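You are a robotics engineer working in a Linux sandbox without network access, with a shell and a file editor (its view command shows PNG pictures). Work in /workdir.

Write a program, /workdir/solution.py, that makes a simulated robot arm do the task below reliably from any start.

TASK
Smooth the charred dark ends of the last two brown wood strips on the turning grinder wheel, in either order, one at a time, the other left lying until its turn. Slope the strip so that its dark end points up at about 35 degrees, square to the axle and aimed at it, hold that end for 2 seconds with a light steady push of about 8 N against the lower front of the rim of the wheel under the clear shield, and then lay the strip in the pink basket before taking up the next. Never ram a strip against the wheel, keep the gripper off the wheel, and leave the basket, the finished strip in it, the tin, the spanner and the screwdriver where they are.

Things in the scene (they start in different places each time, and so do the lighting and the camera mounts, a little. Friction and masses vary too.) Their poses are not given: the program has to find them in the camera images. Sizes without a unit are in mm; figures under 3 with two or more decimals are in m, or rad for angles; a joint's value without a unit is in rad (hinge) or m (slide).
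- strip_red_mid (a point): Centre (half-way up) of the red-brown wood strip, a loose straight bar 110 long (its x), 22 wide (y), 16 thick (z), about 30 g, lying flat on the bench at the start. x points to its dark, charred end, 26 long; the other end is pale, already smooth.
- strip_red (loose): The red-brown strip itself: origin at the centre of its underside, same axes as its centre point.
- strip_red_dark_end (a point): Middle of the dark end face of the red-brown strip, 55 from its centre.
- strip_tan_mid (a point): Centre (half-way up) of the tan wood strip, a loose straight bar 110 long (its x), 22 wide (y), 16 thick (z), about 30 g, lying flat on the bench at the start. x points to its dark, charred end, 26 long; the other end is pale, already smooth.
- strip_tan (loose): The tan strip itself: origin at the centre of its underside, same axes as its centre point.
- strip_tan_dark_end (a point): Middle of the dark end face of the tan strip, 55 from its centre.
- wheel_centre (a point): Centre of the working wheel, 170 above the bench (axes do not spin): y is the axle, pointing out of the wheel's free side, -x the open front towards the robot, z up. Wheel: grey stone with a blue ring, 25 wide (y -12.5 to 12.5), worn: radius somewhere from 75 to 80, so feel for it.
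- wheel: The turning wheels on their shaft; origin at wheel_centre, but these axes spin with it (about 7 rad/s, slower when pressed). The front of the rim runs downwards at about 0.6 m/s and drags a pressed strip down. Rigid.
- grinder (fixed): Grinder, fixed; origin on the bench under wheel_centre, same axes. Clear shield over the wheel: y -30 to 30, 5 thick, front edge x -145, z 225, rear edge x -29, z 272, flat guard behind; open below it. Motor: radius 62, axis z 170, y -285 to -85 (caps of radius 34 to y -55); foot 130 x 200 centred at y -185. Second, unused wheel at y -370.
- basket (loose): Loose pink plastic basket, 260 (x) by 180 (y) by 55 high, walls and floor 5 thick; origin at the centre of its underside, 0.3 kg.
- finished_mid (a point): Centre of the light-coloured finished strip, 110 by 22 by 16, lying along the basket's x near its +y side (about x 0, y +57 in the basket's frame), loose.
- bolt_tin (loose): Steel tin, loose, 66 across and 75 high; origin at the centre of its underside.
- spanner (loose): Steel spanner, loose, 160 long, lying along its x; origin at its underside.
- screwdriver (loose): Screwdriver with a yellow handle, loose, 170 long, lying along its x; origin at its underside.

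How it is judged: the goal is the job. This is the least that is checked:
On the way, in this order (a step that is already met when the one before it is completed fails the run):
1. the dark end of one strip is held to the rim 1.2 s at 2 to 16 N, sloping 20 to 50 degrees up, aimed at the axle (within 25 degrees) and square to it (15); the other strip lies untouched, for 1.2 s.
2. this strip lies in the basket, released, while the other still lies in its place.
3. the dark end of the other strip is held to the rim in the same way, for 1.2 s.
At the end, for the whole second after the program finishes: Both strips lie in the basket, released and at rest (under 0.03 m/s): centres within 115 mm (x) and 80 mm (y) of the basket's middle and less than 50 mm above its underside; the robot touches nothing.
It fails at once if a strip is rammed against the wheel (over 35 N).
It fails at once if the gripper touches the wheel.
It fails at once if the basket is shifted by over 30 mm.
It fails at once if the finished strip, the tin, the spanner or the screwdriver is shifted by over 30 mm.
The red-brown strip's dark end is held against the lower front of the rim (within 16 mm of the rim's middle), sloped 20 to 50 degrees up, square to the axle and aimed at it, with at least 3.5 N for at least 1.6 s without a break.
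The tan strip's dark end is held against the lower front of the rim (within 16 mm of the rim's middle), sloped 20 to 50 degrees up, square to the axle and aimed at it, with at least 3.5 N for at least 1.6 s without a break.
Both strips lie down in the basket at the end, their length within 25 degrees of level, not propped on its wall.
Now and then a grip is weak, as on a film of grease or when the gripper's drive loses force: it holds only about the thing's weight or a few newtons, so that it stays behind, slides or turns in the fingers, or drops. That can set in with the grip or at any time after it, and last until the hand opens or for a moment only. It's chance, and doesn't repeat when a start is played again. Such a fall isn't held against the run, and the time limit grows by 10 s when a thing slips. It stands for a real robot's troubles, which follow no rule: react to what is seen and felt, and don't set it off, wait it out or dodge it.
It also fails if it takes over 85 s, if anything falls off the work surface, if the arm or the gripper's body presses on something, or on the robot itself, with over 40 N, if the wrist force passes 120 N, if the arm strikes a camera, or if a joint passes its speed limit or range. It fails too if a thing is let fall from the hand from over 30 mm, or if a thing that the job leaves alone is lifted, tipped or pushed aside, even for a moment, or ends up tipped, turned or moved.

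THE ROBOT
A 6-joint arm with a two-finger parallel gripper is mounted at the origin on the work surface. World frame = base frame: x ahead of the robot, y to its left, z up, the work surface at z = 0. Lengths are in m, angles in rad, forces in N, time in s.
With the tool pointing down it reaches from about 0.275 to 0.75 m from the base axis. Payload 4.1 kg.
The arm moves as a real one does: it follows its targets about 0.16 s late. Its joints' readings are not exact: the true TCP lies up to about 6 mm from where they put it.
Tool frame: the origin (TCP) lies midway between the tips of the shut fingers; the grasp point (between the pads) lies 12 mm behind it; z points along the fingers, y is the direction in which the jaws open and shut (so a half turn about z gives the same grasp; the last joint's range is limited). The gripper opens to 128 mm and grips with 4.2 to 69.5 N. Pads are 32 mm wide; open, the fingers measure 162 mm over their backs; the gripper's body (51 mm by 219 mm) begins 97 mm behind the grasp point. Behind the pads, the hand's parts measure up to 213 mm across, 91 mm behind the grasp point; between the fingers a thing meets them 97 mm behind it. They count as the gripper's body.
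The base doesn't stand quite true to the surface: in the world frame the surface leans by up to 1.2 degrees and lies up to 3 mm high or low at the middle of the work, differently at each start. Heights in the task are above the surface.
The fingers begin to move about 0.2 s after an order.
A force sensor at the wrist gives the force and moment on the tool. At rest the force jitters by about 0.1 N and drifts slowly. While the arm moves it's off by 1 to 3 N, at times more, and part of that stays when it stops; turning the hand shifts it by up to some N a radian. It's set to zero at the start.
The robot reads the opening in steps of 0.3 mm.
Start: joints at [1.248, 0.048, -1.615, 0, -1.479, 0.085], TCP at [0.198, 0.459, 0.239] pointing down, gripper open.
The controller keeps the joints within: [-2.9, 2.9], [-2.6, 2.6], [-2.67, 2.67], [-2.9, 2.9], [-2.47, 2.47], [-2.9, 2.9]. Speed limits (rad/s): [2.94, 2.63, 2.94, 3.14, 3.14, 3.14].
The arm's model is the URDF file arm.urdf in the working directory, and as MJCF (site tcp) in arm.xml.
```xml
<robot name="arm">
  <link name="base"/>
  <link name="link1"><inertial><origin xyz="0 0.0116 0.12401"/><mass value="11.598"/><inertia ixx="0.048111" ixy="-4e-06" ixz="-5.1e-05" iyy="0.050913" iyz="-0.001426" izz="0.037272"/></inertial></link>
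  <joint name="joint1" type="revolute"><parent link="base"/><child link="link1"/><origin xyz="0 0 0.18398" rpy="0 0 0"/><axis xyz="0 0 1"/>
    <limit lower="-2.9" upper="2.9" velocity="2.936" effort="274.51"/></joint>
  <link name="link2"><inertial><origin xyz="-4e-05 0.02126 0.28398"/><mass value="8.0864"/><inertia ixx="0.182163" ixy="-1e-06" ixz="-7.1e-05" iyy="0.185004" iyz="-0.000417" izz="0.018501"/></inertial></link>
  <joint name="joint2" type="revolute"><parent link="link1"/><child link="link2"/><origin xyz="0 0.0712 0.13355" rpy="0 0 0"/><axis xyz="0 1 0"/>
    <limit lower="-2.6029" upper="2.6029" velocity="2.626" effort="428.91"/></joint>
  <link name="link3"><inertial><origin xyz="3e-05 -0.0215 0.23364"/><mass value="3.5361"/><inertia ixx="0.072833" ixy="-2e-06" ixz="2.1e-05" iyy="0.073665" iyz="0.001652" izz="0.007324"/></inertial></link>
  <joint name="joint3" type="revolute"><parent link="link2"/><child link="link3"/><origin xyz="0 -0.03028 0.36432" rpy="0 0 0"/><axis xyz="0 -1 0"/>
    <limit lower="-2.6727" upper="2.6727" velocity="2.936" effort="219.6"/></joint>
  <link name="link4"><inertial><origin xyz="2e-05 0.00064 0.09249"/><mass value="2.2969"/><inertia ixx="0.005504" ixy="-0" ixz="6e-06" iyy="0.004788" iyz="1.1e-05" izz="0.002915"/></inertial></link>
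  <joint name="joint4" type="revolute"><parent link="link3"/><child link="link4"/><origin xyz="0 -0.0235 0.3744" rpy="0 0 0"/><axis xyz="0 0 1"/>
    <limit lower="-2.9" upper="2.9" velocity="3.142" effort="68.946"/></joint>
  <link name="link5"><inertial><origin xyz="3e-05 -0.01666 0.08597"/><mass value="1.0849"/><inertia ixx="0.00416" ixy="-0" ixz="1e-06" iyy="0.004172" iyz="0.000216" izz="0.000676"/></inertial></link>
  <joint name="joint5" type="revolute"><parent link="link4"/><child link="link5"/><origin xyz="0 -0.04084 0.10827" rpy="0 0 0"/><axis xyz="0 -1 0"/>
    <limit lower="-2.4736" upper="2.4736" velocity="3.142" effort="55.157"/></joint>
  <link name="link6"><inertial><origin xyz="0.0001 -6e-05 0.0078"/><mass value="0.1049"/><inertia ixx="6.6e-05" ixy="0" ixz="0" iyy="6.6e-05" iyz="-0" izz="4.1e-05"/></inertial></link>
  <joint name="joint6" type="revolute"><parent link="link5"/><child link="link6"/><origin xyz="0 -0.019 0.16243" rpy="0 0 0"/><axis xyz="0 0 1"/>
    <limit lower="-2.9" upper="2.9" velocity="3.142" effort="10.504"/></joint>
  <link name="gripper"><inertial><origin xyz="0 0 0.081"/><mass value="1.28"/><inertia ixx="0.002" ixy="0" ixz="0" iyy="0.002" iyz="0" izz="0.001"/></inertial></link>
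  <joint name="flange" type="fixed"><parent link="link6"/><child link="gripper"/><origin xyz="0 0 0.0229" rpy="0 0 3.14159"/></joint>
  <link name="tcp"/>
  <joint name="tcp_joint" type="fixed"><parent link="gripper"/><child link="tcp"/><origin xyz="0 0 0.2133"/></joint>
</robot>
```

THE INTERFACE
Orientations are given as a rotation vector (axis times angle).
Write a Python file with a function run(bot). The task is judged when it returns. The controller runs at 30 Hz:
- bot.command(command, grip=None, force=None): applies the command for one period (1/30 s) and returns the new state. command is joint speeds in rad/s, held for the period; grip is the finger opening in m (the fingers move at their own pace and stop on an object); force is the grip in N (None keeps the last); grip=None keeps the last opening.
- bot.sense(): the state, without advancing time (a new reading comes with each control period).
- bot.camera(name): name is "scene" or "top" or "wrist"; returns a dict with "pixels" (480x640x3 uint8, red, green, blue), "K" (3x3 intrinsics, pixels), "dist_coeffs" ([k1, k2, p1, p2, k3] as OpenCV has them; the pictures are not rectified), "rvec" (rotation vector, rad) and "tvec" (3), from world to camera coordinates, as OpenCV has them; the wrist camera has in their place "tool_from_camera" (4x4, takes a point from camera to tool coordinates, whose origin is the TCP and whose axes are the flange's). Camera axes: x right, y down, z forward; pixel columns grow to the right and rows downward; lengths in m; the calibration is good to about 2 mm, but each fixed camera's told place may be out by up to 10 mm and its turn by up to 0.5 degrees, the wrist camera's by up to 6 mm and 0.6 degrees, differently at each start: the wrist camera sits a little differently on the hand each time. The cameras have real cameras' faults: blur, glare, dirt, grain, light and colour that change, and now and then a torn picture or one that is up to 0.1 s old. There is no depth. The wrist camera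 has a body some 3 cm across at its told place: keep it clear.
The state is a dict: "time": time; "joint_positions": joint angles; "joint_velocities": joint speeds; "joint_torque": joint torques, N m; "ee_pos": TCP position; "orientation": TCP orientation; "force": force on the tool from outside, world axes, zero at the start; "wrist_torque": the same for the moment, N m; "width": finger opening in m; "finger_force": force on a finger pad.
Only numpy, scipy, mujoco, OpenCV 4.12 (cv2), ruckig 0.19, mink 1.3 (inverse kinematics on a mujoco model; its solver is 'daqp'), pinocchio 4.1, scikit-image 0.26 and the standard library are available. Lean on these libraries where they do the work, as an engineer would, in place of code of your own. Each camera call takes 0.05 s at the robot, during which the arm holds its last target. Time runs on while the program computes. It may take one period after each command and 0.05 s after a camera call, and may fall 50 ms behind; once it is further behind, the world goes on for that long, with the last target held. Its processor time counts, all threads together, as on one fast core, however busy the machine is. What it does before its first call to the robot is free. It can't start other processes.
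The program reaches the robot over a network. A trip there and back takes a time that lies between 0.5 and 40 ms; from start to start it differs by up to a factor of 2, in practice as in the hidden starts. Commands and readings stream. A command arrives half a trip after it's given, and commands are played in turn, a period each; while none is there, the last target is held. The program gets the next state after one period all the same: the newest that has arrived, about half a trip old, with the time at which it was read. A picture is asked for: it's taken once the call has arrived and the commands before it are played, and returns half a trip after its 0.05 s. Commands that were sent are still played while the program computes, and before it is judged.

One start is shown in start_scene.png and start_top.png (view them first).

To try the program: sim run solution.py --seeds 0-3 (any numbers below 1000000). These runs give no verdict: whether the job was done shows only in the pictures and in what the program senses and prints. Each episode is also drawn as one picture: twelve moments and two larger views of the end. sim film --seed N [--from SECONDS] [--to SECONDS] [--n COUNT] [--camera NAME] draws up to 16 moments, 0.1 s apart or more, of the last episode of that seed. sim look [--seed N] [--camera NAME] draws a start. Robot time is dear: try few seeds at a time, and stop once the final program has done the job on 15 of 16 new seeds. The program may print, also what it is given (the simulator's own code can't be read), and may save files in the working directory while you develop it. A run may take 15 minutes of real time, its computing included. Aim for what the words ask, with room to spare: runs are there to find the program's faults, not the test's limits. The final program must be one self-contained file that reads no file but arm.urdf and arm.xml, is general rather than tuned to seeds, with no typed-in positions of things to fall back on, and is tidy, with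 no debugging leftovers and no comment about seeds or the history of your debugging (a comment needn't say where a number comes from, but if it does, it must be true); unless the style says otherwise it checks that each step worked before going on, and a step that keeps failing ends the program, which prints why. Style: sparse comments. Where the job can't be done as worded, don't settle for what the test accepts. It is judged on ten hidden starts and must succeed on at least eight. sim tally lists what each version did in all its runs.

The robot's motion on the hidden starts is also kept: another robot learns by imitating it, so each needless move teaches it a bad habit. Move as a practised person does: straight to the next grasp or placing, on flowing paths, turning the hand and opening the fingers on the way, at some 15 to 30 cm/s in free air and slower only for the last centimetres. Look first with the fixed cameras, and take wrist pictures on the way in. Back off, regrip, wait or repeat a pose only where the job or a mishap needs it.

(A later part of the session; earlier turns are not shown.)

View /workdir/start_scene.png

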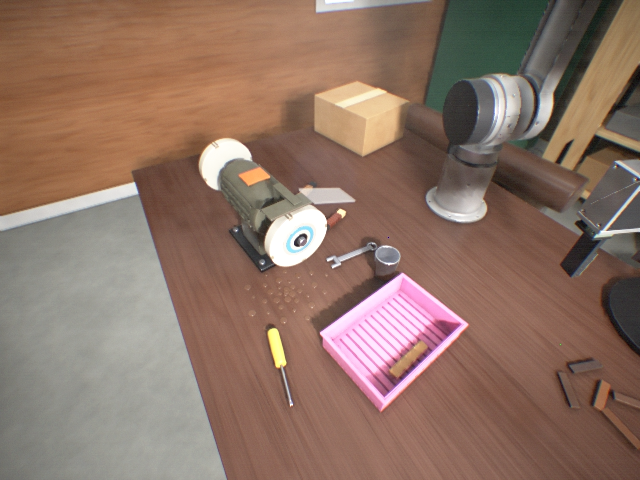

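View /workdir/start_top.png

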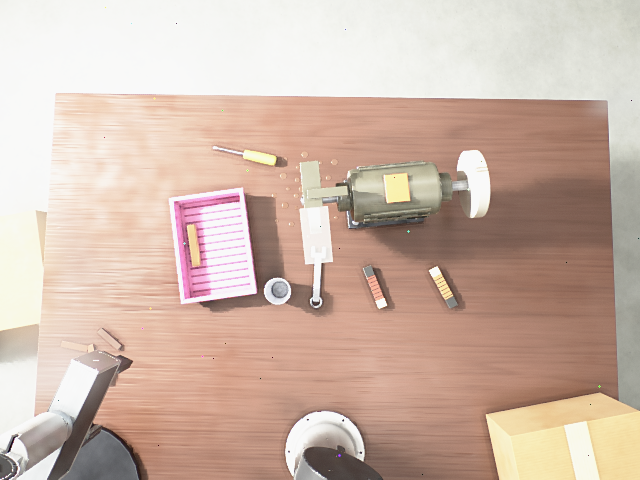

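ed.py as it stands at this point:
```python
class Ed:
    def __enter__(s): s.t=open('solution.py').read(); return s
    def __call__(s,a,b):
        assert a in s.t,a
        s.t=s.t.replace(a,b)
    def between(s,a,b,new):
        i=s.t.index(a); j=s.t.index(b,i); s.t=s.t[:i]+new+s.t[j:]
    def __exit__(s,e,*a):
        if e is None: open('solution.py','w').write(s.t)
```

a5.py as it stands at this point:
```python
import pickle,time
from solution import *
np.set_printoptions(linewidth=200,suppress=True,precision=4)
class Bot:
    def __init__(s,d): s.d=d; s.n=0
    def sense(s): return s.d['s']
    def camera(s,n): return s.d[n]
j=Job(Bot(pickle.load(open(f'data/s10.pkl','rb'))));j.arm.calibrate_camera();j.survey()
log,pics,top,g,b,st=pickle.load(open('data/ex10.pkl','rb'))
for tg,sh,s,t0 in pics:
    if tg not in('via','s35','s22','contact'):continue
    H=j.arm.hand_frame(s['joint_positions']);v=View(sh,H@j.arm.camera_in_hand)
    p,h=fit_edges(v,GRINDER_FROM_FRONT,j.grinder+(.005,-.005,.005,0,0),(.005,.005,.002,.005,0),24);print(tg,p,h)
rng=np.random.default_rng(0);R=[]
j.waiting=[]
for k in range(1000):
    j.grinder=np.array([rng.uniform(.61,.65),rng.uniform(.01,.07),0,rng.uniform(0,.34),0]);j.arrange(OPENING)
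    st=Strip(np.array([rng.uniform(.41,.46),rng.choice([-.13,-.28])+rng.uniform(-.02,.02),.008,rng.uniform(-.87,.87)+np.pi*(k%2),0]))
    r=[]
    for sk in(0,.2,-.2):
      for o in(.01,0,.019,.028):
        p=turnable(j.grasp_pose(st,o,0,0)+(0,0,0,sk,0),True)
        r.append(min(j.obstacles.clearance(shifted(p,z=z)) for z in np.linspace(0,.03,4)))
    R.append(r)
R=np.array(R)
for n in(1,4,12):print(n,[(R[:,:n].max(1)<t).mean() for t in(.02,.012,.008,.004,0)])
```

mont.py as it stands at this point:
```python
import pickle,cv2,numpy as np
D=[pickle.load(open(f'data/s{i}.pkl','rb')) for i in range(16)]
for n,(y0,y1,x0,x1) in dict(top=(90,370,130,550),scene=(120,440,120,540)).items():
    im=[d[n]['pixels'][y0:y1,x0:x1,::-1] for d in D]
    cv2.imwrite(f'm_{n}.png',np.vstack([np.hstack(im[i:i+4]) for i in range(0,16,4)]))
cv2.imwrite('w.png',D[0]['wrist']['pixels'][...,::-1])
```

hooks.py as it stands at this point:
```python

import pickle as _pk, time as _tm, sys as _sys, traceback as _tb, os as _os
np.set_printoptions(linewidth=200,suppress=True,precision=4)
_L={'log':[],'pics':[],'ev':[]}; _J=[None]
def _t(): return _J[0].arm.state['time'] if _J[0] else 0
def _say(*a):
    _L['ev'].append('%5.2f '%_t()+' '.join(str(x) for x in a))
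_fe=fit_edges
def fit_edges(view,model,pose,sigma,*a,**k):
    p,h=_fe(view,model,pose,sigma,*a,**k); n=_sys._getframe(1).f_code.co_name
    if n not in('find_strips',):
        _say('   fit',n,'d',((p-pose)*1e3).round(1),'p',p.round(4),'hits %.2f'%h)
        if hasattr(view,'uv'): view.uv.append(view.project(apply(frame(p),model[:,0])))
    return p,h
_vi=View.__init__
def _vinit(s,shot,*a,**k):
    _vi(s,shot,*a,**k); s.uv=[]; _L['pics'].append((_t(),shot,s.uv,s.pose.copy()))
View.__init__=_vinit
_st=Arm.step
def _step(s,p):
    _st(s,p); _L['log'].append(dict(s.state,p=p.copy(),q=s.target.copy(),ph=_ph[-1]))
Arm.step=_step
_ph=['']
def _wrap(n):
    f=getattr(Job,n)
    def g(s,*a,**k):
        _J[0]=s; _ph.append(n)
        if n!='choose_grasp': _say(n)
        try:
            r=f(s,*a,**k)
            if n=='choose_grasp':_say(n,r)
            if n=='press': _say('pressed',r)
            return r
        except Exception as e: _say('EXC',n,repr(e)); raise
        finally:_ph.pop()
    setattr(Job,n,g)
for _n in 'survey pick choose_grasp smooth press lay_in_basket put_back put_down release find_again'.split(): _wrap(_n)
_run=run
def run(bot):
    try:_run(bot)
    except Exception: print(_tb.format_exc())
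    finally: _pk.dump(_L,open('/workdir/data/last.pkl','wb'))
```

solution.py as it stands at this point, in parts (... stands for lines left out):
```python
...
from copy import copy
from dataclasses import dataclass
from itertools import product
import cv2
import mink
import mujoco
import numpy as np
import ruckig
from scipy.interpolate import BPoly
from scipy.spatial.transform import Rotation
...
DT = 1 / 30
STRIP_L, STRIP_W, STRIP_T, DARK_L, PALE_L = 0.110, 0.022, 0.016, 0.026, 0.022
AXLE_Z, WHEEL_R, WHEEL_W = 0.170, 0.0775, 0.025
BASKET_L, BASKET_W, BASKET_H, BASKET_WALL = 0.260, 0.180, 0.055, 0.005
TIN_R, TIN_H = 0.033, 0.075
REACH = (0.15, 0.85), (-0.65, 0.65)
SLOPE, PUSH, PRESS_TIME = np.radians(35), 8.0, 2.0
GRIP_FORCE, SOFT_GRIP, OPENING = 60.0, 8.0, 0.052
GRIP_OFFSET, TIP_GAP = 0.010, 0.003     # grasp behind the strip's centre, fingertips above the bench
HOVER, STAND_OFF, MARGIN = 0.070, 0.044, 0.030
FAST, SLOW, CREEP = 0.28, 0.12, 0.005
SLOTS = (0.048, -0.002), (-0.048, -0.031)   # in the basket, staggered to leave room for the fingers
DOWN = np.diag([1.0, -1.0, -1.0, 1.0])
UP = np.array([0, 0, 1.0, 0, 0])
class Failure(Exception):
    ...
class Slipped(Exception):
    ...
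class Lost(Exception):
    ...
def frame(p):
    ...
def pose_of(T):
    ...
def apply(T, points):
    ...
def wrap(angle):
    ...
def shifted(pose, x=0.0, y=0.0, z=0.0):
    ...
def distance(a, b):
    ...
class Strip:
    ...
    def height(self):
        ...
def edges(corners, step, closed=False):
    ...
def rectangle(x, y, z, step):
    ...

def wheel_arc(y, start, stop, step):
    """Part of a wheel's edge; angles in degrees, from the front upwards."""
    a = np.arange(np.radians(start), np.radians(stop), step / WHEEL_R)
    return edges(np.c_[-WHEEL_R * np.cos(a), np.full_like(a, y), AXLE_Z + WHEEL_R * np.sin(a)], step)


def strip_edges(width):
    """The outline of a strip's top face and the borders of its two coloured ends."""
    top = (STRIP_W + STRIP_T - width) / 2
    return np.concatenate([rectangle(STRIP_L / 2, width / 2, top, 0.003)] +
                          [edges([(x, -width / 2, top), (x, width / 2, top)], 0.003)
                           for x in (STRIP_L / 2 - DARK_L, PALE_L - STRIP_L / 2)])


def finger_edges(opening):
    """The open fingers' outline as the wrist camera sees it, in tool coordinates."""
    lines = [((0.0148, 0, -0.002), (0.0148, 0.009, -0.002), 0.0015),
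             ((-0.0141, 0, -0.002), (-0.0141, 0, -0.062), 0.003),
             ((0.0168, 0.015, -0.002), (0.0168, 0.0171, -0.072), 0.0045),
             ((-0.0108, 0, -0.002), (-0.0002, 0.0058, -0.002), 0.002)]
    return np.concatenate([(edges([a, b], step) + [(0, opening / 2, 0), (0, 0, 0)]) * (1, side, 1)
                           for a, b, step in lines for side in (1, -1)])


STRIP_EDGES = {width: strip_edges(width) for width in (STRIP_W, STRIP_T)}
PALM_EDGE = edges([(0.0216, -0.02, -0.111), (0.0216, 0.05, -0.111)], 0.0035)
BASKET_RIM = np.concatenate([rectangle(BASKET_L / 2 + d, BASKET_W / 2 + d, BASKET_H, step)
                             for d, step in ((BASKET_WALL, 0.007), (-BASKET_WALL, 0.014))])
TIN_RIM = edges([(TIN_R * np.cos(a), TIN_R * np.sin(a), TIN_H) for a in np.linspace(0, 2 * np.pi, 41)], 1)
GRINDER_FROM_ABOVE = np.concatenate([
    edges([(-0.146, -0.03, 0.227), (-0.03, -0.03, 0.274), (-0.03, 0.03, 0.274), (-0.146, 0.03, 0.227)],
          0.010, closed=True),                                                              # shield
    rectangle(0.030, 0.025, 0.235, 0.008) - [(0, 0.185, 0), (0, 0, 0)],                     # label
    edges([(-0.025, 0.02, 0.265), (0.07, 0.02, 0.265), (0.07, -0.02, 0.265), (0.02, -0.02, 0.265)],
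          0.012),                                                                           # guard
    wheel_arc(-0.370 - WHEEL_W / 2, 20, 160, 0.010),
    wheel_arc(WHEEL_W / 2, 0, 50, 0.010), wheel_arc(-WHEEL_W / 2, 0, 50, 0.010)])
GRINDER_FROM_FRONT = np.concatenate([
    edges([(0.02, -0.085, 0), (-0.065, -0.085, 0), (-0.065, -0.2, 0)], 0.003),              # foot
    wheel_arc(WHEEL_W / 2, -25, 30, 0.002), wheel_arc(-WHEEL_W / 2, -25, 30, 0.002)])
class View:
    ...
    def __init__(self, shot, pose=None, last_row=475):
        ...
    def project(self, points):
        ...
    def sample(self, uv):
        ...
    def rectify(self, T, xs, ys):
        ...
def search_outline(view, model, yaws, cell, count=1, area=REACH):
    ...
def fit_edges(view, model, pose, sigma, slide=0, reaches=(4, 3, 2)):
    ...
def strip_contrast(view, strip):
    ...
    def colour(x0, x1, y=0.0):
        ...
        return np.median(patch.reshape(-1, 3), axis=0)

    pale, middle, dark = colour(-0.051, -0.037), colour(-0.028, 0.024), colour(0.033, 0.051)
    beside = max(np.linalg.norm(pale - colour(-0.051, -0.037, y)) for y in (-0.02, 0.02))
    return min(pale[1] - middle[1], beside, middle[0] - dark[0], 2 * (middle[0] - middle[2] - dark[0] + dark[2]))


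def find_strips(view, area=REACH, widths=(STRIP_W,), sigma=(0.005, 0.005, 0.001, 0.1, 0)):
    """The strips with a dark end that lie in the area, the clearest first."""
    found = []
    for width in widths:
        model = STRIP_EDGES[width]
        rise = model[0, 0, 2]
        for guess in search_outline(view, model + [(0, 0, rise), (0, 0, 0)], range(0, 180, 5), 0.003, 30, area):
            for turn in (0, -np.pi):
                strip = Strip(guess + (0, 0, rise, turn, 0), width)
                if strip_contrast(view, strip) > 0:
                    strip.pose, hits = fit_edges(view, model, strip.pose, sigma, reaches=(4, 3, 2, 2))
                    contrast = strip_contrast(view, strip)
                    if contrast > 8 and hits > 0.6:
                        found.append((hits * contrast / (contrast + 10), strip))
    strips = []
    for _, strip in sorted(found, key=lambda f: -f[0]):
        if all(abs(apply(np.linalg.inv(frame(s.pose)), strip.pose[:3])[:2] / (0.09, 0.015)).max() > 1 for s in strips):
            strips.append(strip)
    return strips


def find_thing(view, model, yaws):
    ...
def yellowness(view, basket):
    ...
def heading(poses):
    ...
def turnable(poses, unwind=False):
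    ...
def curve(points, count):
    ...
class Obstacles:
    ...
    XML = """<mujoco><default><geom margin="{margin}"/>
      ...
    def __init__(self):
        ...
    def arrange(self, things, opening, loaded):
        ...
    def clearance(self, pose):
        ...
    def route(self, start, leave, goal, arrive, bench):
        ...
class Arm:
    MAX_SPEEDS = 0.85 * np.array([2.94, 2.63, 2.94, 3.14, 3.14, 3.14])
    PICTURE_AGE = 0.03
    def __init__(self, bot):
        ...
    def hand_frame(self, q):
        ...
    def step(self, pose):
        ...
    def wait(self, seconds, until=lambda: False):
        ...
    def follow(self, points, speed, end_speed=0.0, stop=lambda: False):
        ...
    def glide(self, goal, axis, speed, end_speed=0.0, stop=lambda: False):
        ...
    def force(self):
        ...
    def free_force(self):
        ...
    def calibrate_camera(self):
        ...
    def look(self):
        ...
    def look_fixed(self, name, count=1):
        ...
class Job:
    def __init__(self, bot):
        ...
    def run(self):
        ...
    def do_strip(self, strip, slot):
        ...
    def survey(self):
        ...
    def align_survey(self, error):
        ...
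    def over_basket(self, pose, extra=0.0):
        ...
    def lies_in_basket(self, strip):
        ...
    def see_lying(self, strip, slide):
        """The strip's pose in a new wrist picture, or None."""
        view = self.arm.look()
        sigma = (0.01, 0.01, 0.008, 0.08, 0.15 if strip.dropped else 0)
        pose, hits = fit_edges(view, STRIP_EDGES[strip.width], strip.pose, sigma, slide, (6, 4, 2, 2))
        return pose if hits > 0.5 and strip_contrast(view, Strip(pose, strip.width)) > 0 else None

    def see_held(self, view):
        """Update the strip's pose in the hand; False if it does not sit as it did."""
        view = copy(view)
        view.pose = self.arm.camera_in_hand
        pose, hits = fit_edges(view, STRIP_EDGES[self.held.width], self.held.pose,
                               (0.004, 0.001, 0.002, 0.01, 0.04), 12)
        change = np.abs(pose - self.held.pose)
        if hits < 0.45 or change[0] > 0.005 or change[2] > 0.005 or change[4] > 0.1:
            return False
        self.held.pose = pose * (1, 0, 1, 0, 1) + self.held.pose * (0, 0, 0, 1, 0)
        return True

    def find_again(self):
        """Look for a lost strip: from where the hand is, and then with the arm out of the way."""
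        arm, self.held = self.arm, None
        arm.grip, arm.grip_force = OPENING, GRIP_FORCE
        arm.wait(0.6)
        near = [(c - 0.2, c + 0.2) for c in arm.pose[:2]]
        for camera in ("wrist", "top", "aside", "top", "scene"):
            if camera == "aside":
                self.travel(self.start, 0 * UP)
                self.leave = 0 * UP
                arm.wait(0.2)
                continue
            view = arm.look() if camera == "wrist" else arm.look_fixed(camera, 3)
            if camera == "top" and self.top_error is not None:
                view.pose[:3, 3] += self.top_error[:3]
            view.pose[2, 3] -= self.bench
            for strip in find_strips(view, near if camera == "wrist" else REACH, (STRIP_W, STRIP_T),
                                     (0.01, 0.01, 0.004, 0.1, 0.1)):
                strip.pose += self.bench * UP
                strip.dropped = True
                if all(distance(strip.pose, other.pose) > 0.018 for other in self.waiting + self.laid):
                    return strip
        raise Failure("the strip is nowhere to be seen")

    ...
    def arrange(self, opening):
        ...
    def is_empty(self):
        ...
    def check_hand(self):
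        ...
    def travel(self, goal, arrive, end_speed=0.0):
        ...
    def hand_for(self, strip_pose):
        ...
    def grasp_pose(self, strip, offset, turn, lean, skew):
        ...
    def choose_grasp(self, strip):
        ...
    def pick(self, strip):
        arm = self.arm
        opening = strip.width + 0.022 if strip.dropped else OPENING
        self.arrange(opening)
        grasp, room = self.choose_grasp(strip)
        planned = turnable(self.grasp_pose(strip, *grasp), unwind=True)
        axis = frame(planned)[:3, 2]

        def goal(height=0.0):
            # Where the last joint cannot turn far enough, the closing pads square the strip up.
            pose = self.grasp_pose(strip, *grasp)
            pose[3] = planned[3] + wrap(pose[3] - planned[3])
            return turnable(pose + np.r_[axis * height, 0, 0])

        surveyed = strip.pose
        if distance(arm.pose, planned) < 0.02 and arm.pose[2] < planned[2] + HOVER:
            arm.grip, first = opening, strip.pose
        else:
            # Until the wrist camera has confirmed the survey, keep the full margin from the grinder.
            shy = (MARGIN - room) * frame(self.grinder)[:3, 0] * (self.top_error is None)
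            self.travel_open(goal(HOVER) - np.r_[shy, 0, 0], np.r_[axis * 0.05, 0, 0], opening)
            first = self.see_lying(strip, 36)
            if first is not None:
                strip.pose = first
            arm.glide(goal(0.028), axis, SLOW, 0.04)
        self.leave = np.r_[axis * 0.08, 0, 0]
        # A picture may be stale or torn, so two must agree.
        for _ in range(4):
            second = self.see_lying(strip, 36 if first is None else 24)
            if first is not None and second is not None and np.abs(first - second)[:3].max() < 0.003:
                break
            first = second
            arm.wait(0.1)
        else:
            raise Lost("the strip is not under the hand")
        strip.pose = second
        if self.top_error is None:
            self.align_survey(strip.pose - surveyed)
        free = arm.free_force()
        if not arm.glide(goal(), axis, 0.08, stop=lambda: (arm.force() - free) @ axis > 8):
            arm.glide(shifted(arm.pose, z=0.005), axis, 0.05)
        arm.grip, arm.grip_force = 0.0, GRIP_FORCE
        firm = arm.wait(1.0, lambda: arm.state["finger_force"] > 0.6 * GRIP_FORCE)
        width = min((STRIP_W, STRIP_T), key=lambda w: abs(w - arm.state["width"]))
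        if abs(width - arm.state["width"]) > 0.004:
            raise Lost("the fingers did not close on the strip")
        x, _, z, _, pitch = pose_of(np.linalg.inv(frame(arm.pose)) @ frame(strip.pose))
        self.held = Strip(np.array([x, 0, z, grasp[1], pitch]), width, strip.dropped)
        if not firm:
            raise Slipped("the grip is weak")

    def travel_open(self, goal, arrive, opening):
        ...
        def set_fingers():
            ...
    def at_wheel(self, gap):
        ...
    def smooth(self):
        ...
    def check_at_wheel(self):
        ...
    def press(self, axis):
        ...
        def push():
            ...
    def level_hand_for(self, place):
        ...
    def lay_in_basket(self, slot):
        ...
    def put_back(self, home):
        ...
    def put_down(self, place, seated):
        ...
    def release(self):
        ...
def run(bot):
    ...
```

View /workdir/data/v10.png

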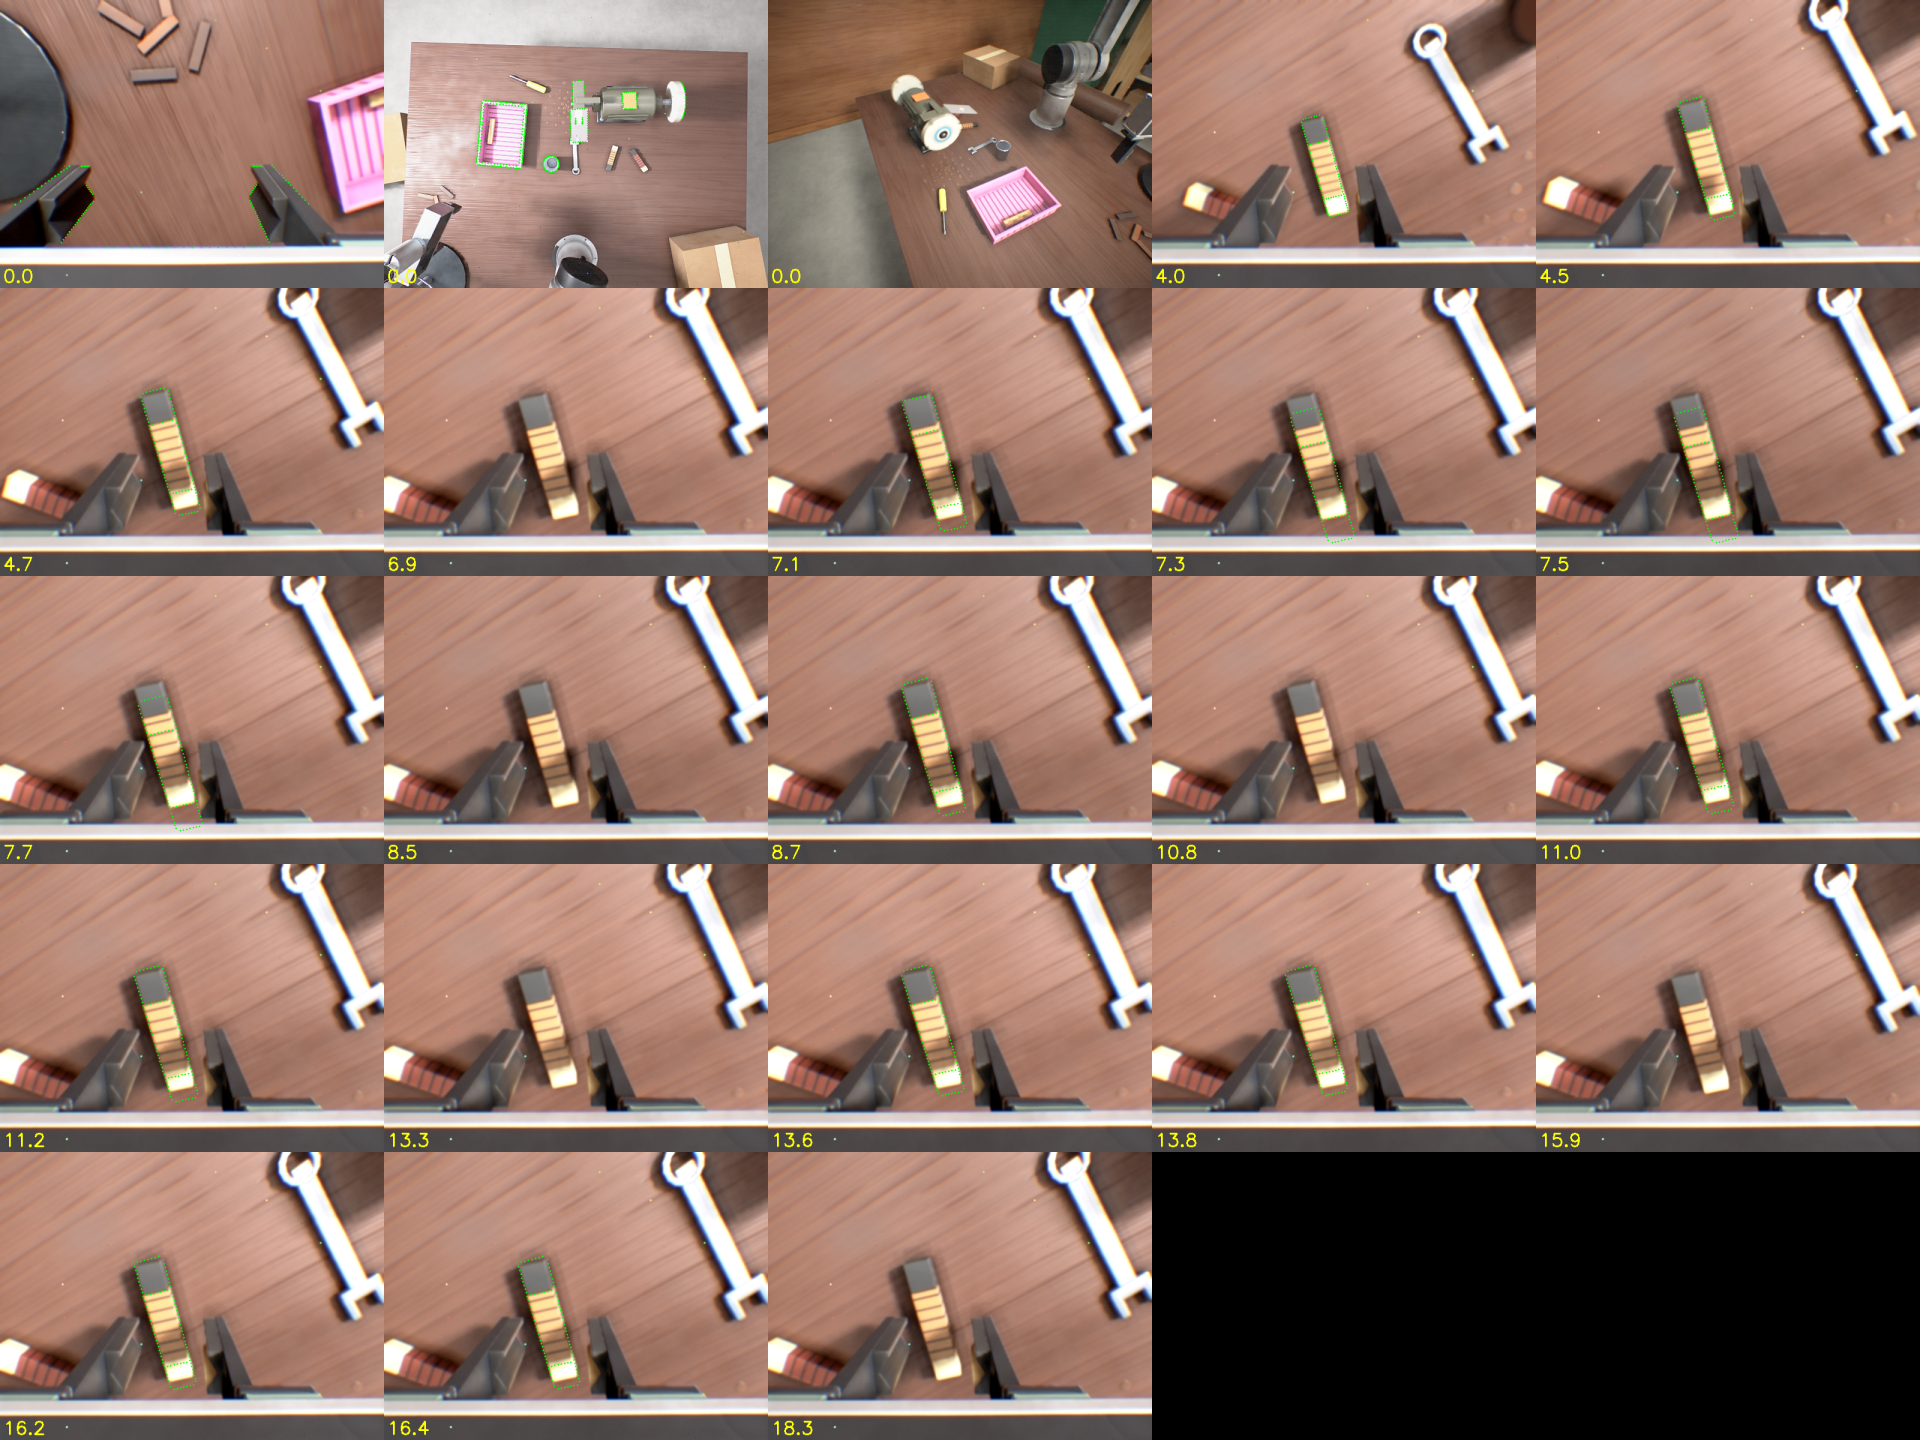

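```bash
cd /workdir; cp data/r10.pkl data/old10.pkl; python - <<'E'
from ed import Ed
with Ed() as r:
    r.between("def strip_edges","def finger_edges",'''def strip_edges(width, eye=(0, 0, 1)):
    """A strip's long sides in outline as seen from the eye, and the four lines across it."""
    top, x, y = (STRIP_W + STRIP_T - width) / 2, STRIP_L / 2, width / 2
    sides = [[(end, s * y, -top if s * eye[1] > y else top) for end in (-x, x)] for s in (1, -1)]
    lines = [(-x, top), (PALE_L - x, top), (x - DARK_L, top), (x, 0 if eye[0] > x else top)]
    return (np.concatenate([edges(side, 0.004) for side in sides]),
            np.concatenate([edges([(u, 0.003 - y, z), (u, y - 0.003, z)], 0.0015) for u, z in lines]))


''')
    r("STRIP_EDGES = {width: strip_edges(width) for width in (STRIP_W, STRIP_T)}\n","")
    r.between("def find_strips","    strips = []",'''def fit_strip(view, strip, sigma, slide=0):
    """A strip's pose, and the share of its edges found. Its distance is taken from its length."""
    sides, across = strip_edges(strip.width, apply(np.linalg.inv(frame(strip.pose)), view.pose[:3, 3]))
    whole, flat = np.concatenate([sides, across]), np.multiply(sigma, (1, 1, 0, 1, 0))
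    pose, _ = fit_edges(view, whole, strip.pose, flat, slide, (4, 3))
    pose, _ = fit_edges(view, across, pose, np.multiply(sigma, (1, 1, 1, 0, 1)), 0, (7, 4, 2) if slide else (2,))
    return fit_edges(view, whole, pose, flat, 0, (3, 2))


def find_strips(view, area=REACH, widths=(STRIP_W,)):
    """The strips with a dark end that lie in the area, the clearest first."""
    found = []
    for width in widths:
        sides, across = strip_edges(width)
        rise = sides[0, 0, 2]
        model = np.concatenate([sides, across[::2]]) + [(0, 0, rise), (0, 0, 0)]
        for guess in search_outline(view, model, range(0, 180, 5), 0.003, 30, area):
            for turn in (0, -np.pi):
                strip = Strip(guess + (0, 0, rise, turn, 0), width)
                if strip_contrast(view, strip) > 0:
                    strip.pose, hits = fit_strip(view, strip, (0.005, 0.005, 0, 0.1, 0))
                    contrast = strip_contrast(view, strip)
                    if contrast > 8 and hits > 0.6:
                        found.append((hits * contrast / (contrast + 10), strip))
''')
    r("fit_edges(view, STRIP_EDGES[strip.width], strip.pose, sigma, slide, (6, 4, 2, 2))","fit_strip(view, strip, sigma, slide)")
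    r("(0.01, 0.01, 0.008, 0.08, 0.15 if strip.dropped else 0)","(0.01, 0.01, 0.012, 0.08, 0.1 if strip.dropped else 0)")
    r('''fit_edges(view, STRIP_EDGES[self.held.width], self.held.pose,
                               (0.004, 0.001, 0.002, 0.01, 0.04), 12)''','''fit_strip(view, self.held, (0.004, 0.001, 0.002, 0.01, 0.04), 12)''')
    r('''(STRIP_W, STRIP_T),
                                     (0.01, 0.01, 0.004, 0.1, 0.1)):''','''(STRIP_W, STRIP_T)):''')
E
sed -i "s/if n not in('find_strips',)/if n not in('fit_strip',)/" hooks.py
python - <<'E'
s=open('/workdir/hooks.py').read()
s=s.replace("_vi=View","""_fs=fit_strip
def fit_strip(view,strip,*a,**k):
    p,h=_fs(view,strip,*a,**k); n=_sys._getframe(1).f_code.co_name
    if n!='find_strips':
        _say('   fit',n,'d',((p-strip.pose)*1e3).round(1),'p',p.round(4),'hits %.2f'%h,'c %.0f'%strip_contrast(view,Strip(p,strip.width)))
        view.uv.append(view.project(apply(frame(p),np.concatenate(strip_edges(strip.width))[:,0])))
    return p,h
_vi=View""")
open('/workdir/hooks.py','w').write(s)
E
cat > a7.py <<'E'
exec(open('a5.py').read().split('for tg')[0].replace("def camera(s,n): return s.d[n]","def camera(s,n): return s.d[n]"))
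L=pickle.load(open('data/old10.pkl','rb'))
sg=(.01,.01,.012,.08,0)
for t,sh,uv,pose in L['pics'][3:14]:
    v=View(sh,pose,400);print(round(t,1),*[(lambda p,h:'%s %.2f'%(p[:4],h))(*fit_strip(v,Strip(np.array([.436,-.147,z,2.87,0])),sg,36)) for z in(.0,.013,.024)])
for tg,sh,s,t0 in pics[1:9]:
    H=j.arm.hand_frame(s['joint_positions']-.03*s['joint_velocities']);v=View(sh,H@j.arm.camera_in_hand,400)
    print(tg,*[(lambda p,h:'%s %.2f'%(p[:4],h))(*fit_strip(v,Strip(np.array([*st[:2],z,st[3],0])),sg,36)) for z in(.0,.013,.024)])
    if tg[0]!='m':
        p,_=fit_strip(v,Strip(np.array([*st[:2],.013,st[3],0])),sg,36);xs=np.arange(-.06,.06,.0001)
        pr=v.rectify(frame(p)@frame((0,0,.008)),xs,np.linspace(-.006,.006,8)).mean(1);g=np.linalg.norm(pr[4:]-pr[:-4],axis=1)
        print('      ',[round(1e3*xs[2:-2][m][g[m].argmax()],1) for c in(-.055,-.033,.029,.055) for m in[abs(xs[2:-2]-c)<.002]])
for i in range(16):
    d=pickle.load(open(f'data/s{i}.pkl','rb'));v=View(dict(d['top'],pixels=d['top']['pixels']/2+d['top2']['pixels']/2));print(i,[s.pose[[0,1,3]] for s in find_strips(v)])
E
python a7.py
```

```text
4.0 [ 0.4424 -0.1546  0.0085  2.8515] 0.84 [ 0.4423 -0.1544  0.0089  2.8526] 0.85 [ 0.4394 -0.1525  0.0151  2.8542] 0.95
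4.5 [ 0.4435 -0.1549  0.0021  2.8474] 0.66 [ 0.4395 -0.1522  0.0103  2.8519] 0.81 [ 0.4376 -0.1509  0.0144  2.8545] 0.79
4.7 [ 0.4473 -0.1558 -0.0015  2.8653] 0.61 [ 0.4399 -0.1522  0.0122  2.8526] 0.75 [ 0.4393 -0.1518  0.0133  2.854 ] 0.71
6.9 [ 0.4465 -0.1576 -0.0004  2.8468] 0.66 [ 0.4397 -0.1522  0.0121  2.8489] 0.67 [ 0.4387 -0.148   0.0155  2.8588] 0.53
7.1 [ 0.4466 -0.1576 -0.0006  2.8479] 0.68 [ 0.4398 -0.1523  0.0119  2.8499] 0.69 [ 0.4388 -0.1482  0.0152  2.8573] 0.49
7.3 [ 0.4466 -0.1576 -0.0005  2.847 ] 0.67 [ 0.4398 -0.1523  0.0119  2.8501] 0.68 [ 0.4389 -0.1481  0.0152  2.8597] 0.50
7.5 [ 0.4467 -0.1578 -0.0008  2.8471] 0.69 [ 0.4396 -0.1522  0.0122  2.8509] 0.67 [ 0.439  -0.1482  0.0149  2.8535] 0.46
7.7 [ 0.4466 -0.1577 -0.0004  2.8461] 0.67 [ 0.4399 -0.1523  0.0119  2.8483] 0.66 [ 0.4388 -0.1482  0.0154  2.8438] 0.44
8.5 [ 0.4466 -0.1576 -0.0006  2.848 ] 0.65 [ 0.4397 -0.1522  0.0122  2.849 ] 0.67 [ 0.4388 -0.1481  0.0152  2.8607] 0.53
8.7 [ 0.4466 -0.1576 -0.0006  2.8485] 0.67 [ 0.4397 -0.1522  0.012   2.8499] 0.66 [ 0.4388 -0.1481  0.0152  2.8604] 0.53
10.8 [ 0.4471 -0.1579 -0.0007  2.8477] 0.70 [ 0.4401 -0.1524  0.0116  2.8497] 0.69 [ 0.4489 -0.1517  0.0324  2.8552] 0.48
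h120 [ 0.4322 -0.2701  0.0132  0.6078] 0.81 [ 0.4328 -0.2697  0.0147  0.6072] 0.81 [ 0.4336 -0.2693  0.0171  0.6077] 0.82
       [np.float64(-54.9), np.float64(-33.2), np.float64(29.4), np.float64(54.4)]
moving [ 0.4336 -0.2694  0.0152  0.6059] 0.87 [ 0.4338 -0.2693  0.0158  0.6069] 0.85 [ 0.4341 -0.269   0.0167  0.6067] 0.93
moving [ 0.4338 -0.2696  0.0149  0.6071] 0.82 [ 0.4342 -0.2694  0.016   0.6066] 0.80 [ 0.4347 -0.2691  0.0171  0.6068] 0.91
moving [ 0.4339 -0.2693  0.0154  0.6041] 0.85 [ 0.4342 -0.2692  0.016   0.6041] 0.84 [ 0.4345 -0.269   0.0167  0.6034] 0.92
moving [ 0.4338 -0.2694  0.0145  0.6039] 0.89 [ 0.4341 -0.2692  0.0153  0.603 ] 0.89 [ 0.4342 -0.2691  0.0157  0.6022] 0.87
h60 [ 0.4248 -0.2753 -0.0033  0.6177] 0.63 [ 0.4335 -0.2692  0.0152  0.607 ] 0.81 [ 0.4339 -0.269   0.0167  0.6064] 0.79
       [np.float64(-54.5), np.float64(-33.6), np.float64(29.1), np.float64(54.2)]
h20 [ 0.4259 -0.2747 -0.0001  0.6164] 0.61 [ 0.4342 -0.2689  0.0177  0.6089] 0.71 [ 0.435  -0.2682  0.0205  0.6155] 0.79
       [np.float64(-53.1), np.float64(-33.1), np.float64(29.1), np.float64(56.8)]
pre [ 0.4258 -0.2747  0.0003  0.6143] 0.60 [ 0.4347 -0.2684  0.018   0.6119] 0.87 [ 0.4347 -0.2684  0.0181  0.6132] 0.87
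       [np.float64(-53.5), np.float64(-33.0), np.float64(28.8), np.float64(56.3)]
0 [array([ 0.4416, -0.2659,  0.4061]), array([ 0.4592, -0.1165,  2.2414]), array([ 0.4447,  0.3666, -2.7572])]
1 [array([ 0.4179, -0.1241, -3.0551]), array([ 0.4305, -0.2913, -0.204 ])]
2 [array([ 0.4506, -0.1241,  2.5168]), array([ 0.4297, -0.2762, -0.8033])]
3 [array([ 0.4488, -0.3068, -0.6109]), array([ 0.4125, -0.1441, -3.1132]), array([ 0.4962,  0.3698, -3.0962]), array([ 0.4419,  0.0095, -2.9422])]
4 [array([ 0.4353, -0.1366, -3.184 ]), array([ 0.4482, -0.2797, -0.5804])]
5 [array([ 0.4065, -0.1365, -0.8315]), array([ 0.4062, -0.2616,  2.6562])]
6 [array([ 0.4454, -0.3059, -2.5038]), array([ 0.4617, -0.1347, -0.2934])]
7 [array([ 0.454 , -0.2878,  0.5844]), array([ 0.4239, -0.1229,  2.7495])]
8 [array([ 0.4567, -0.1443, -0.2287]), array([ 0.4111, -0.2918,  2.7114]), array([0.3753, 0.3569, 1.5832])]
9 [array([ 0.4583, -0.1135,  0.7501]), array([ 0.4159, -0.2838,  2.364 ])]
10 [array([ 0.4286, -0.2646,  0.6114]), array([ 0.4356, -0.1476,  2.8616])]
11 [array([ 0.4029, -0.1179, -0.6538]), array([ 0.4526, -0.2809, -3.1283])]
12 [array([ 0.4269, -0.1386, -3.0427]), array([ 0.4562, -0.2637, -0.7261])]
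13 [array([ 0.4188, -0.1108, -2.5763]), array([ 0.4669, -0.2599, -0.8953])]
14 [array([ 0.4414, -0.1259,  0.3981]), array([ 0.4323, -0.2762,  2.3672])]
15 [array([ 0.439 , -0.1449, -0.2836]), array([ 0.4339, -0.2608, -2.5086])]
```

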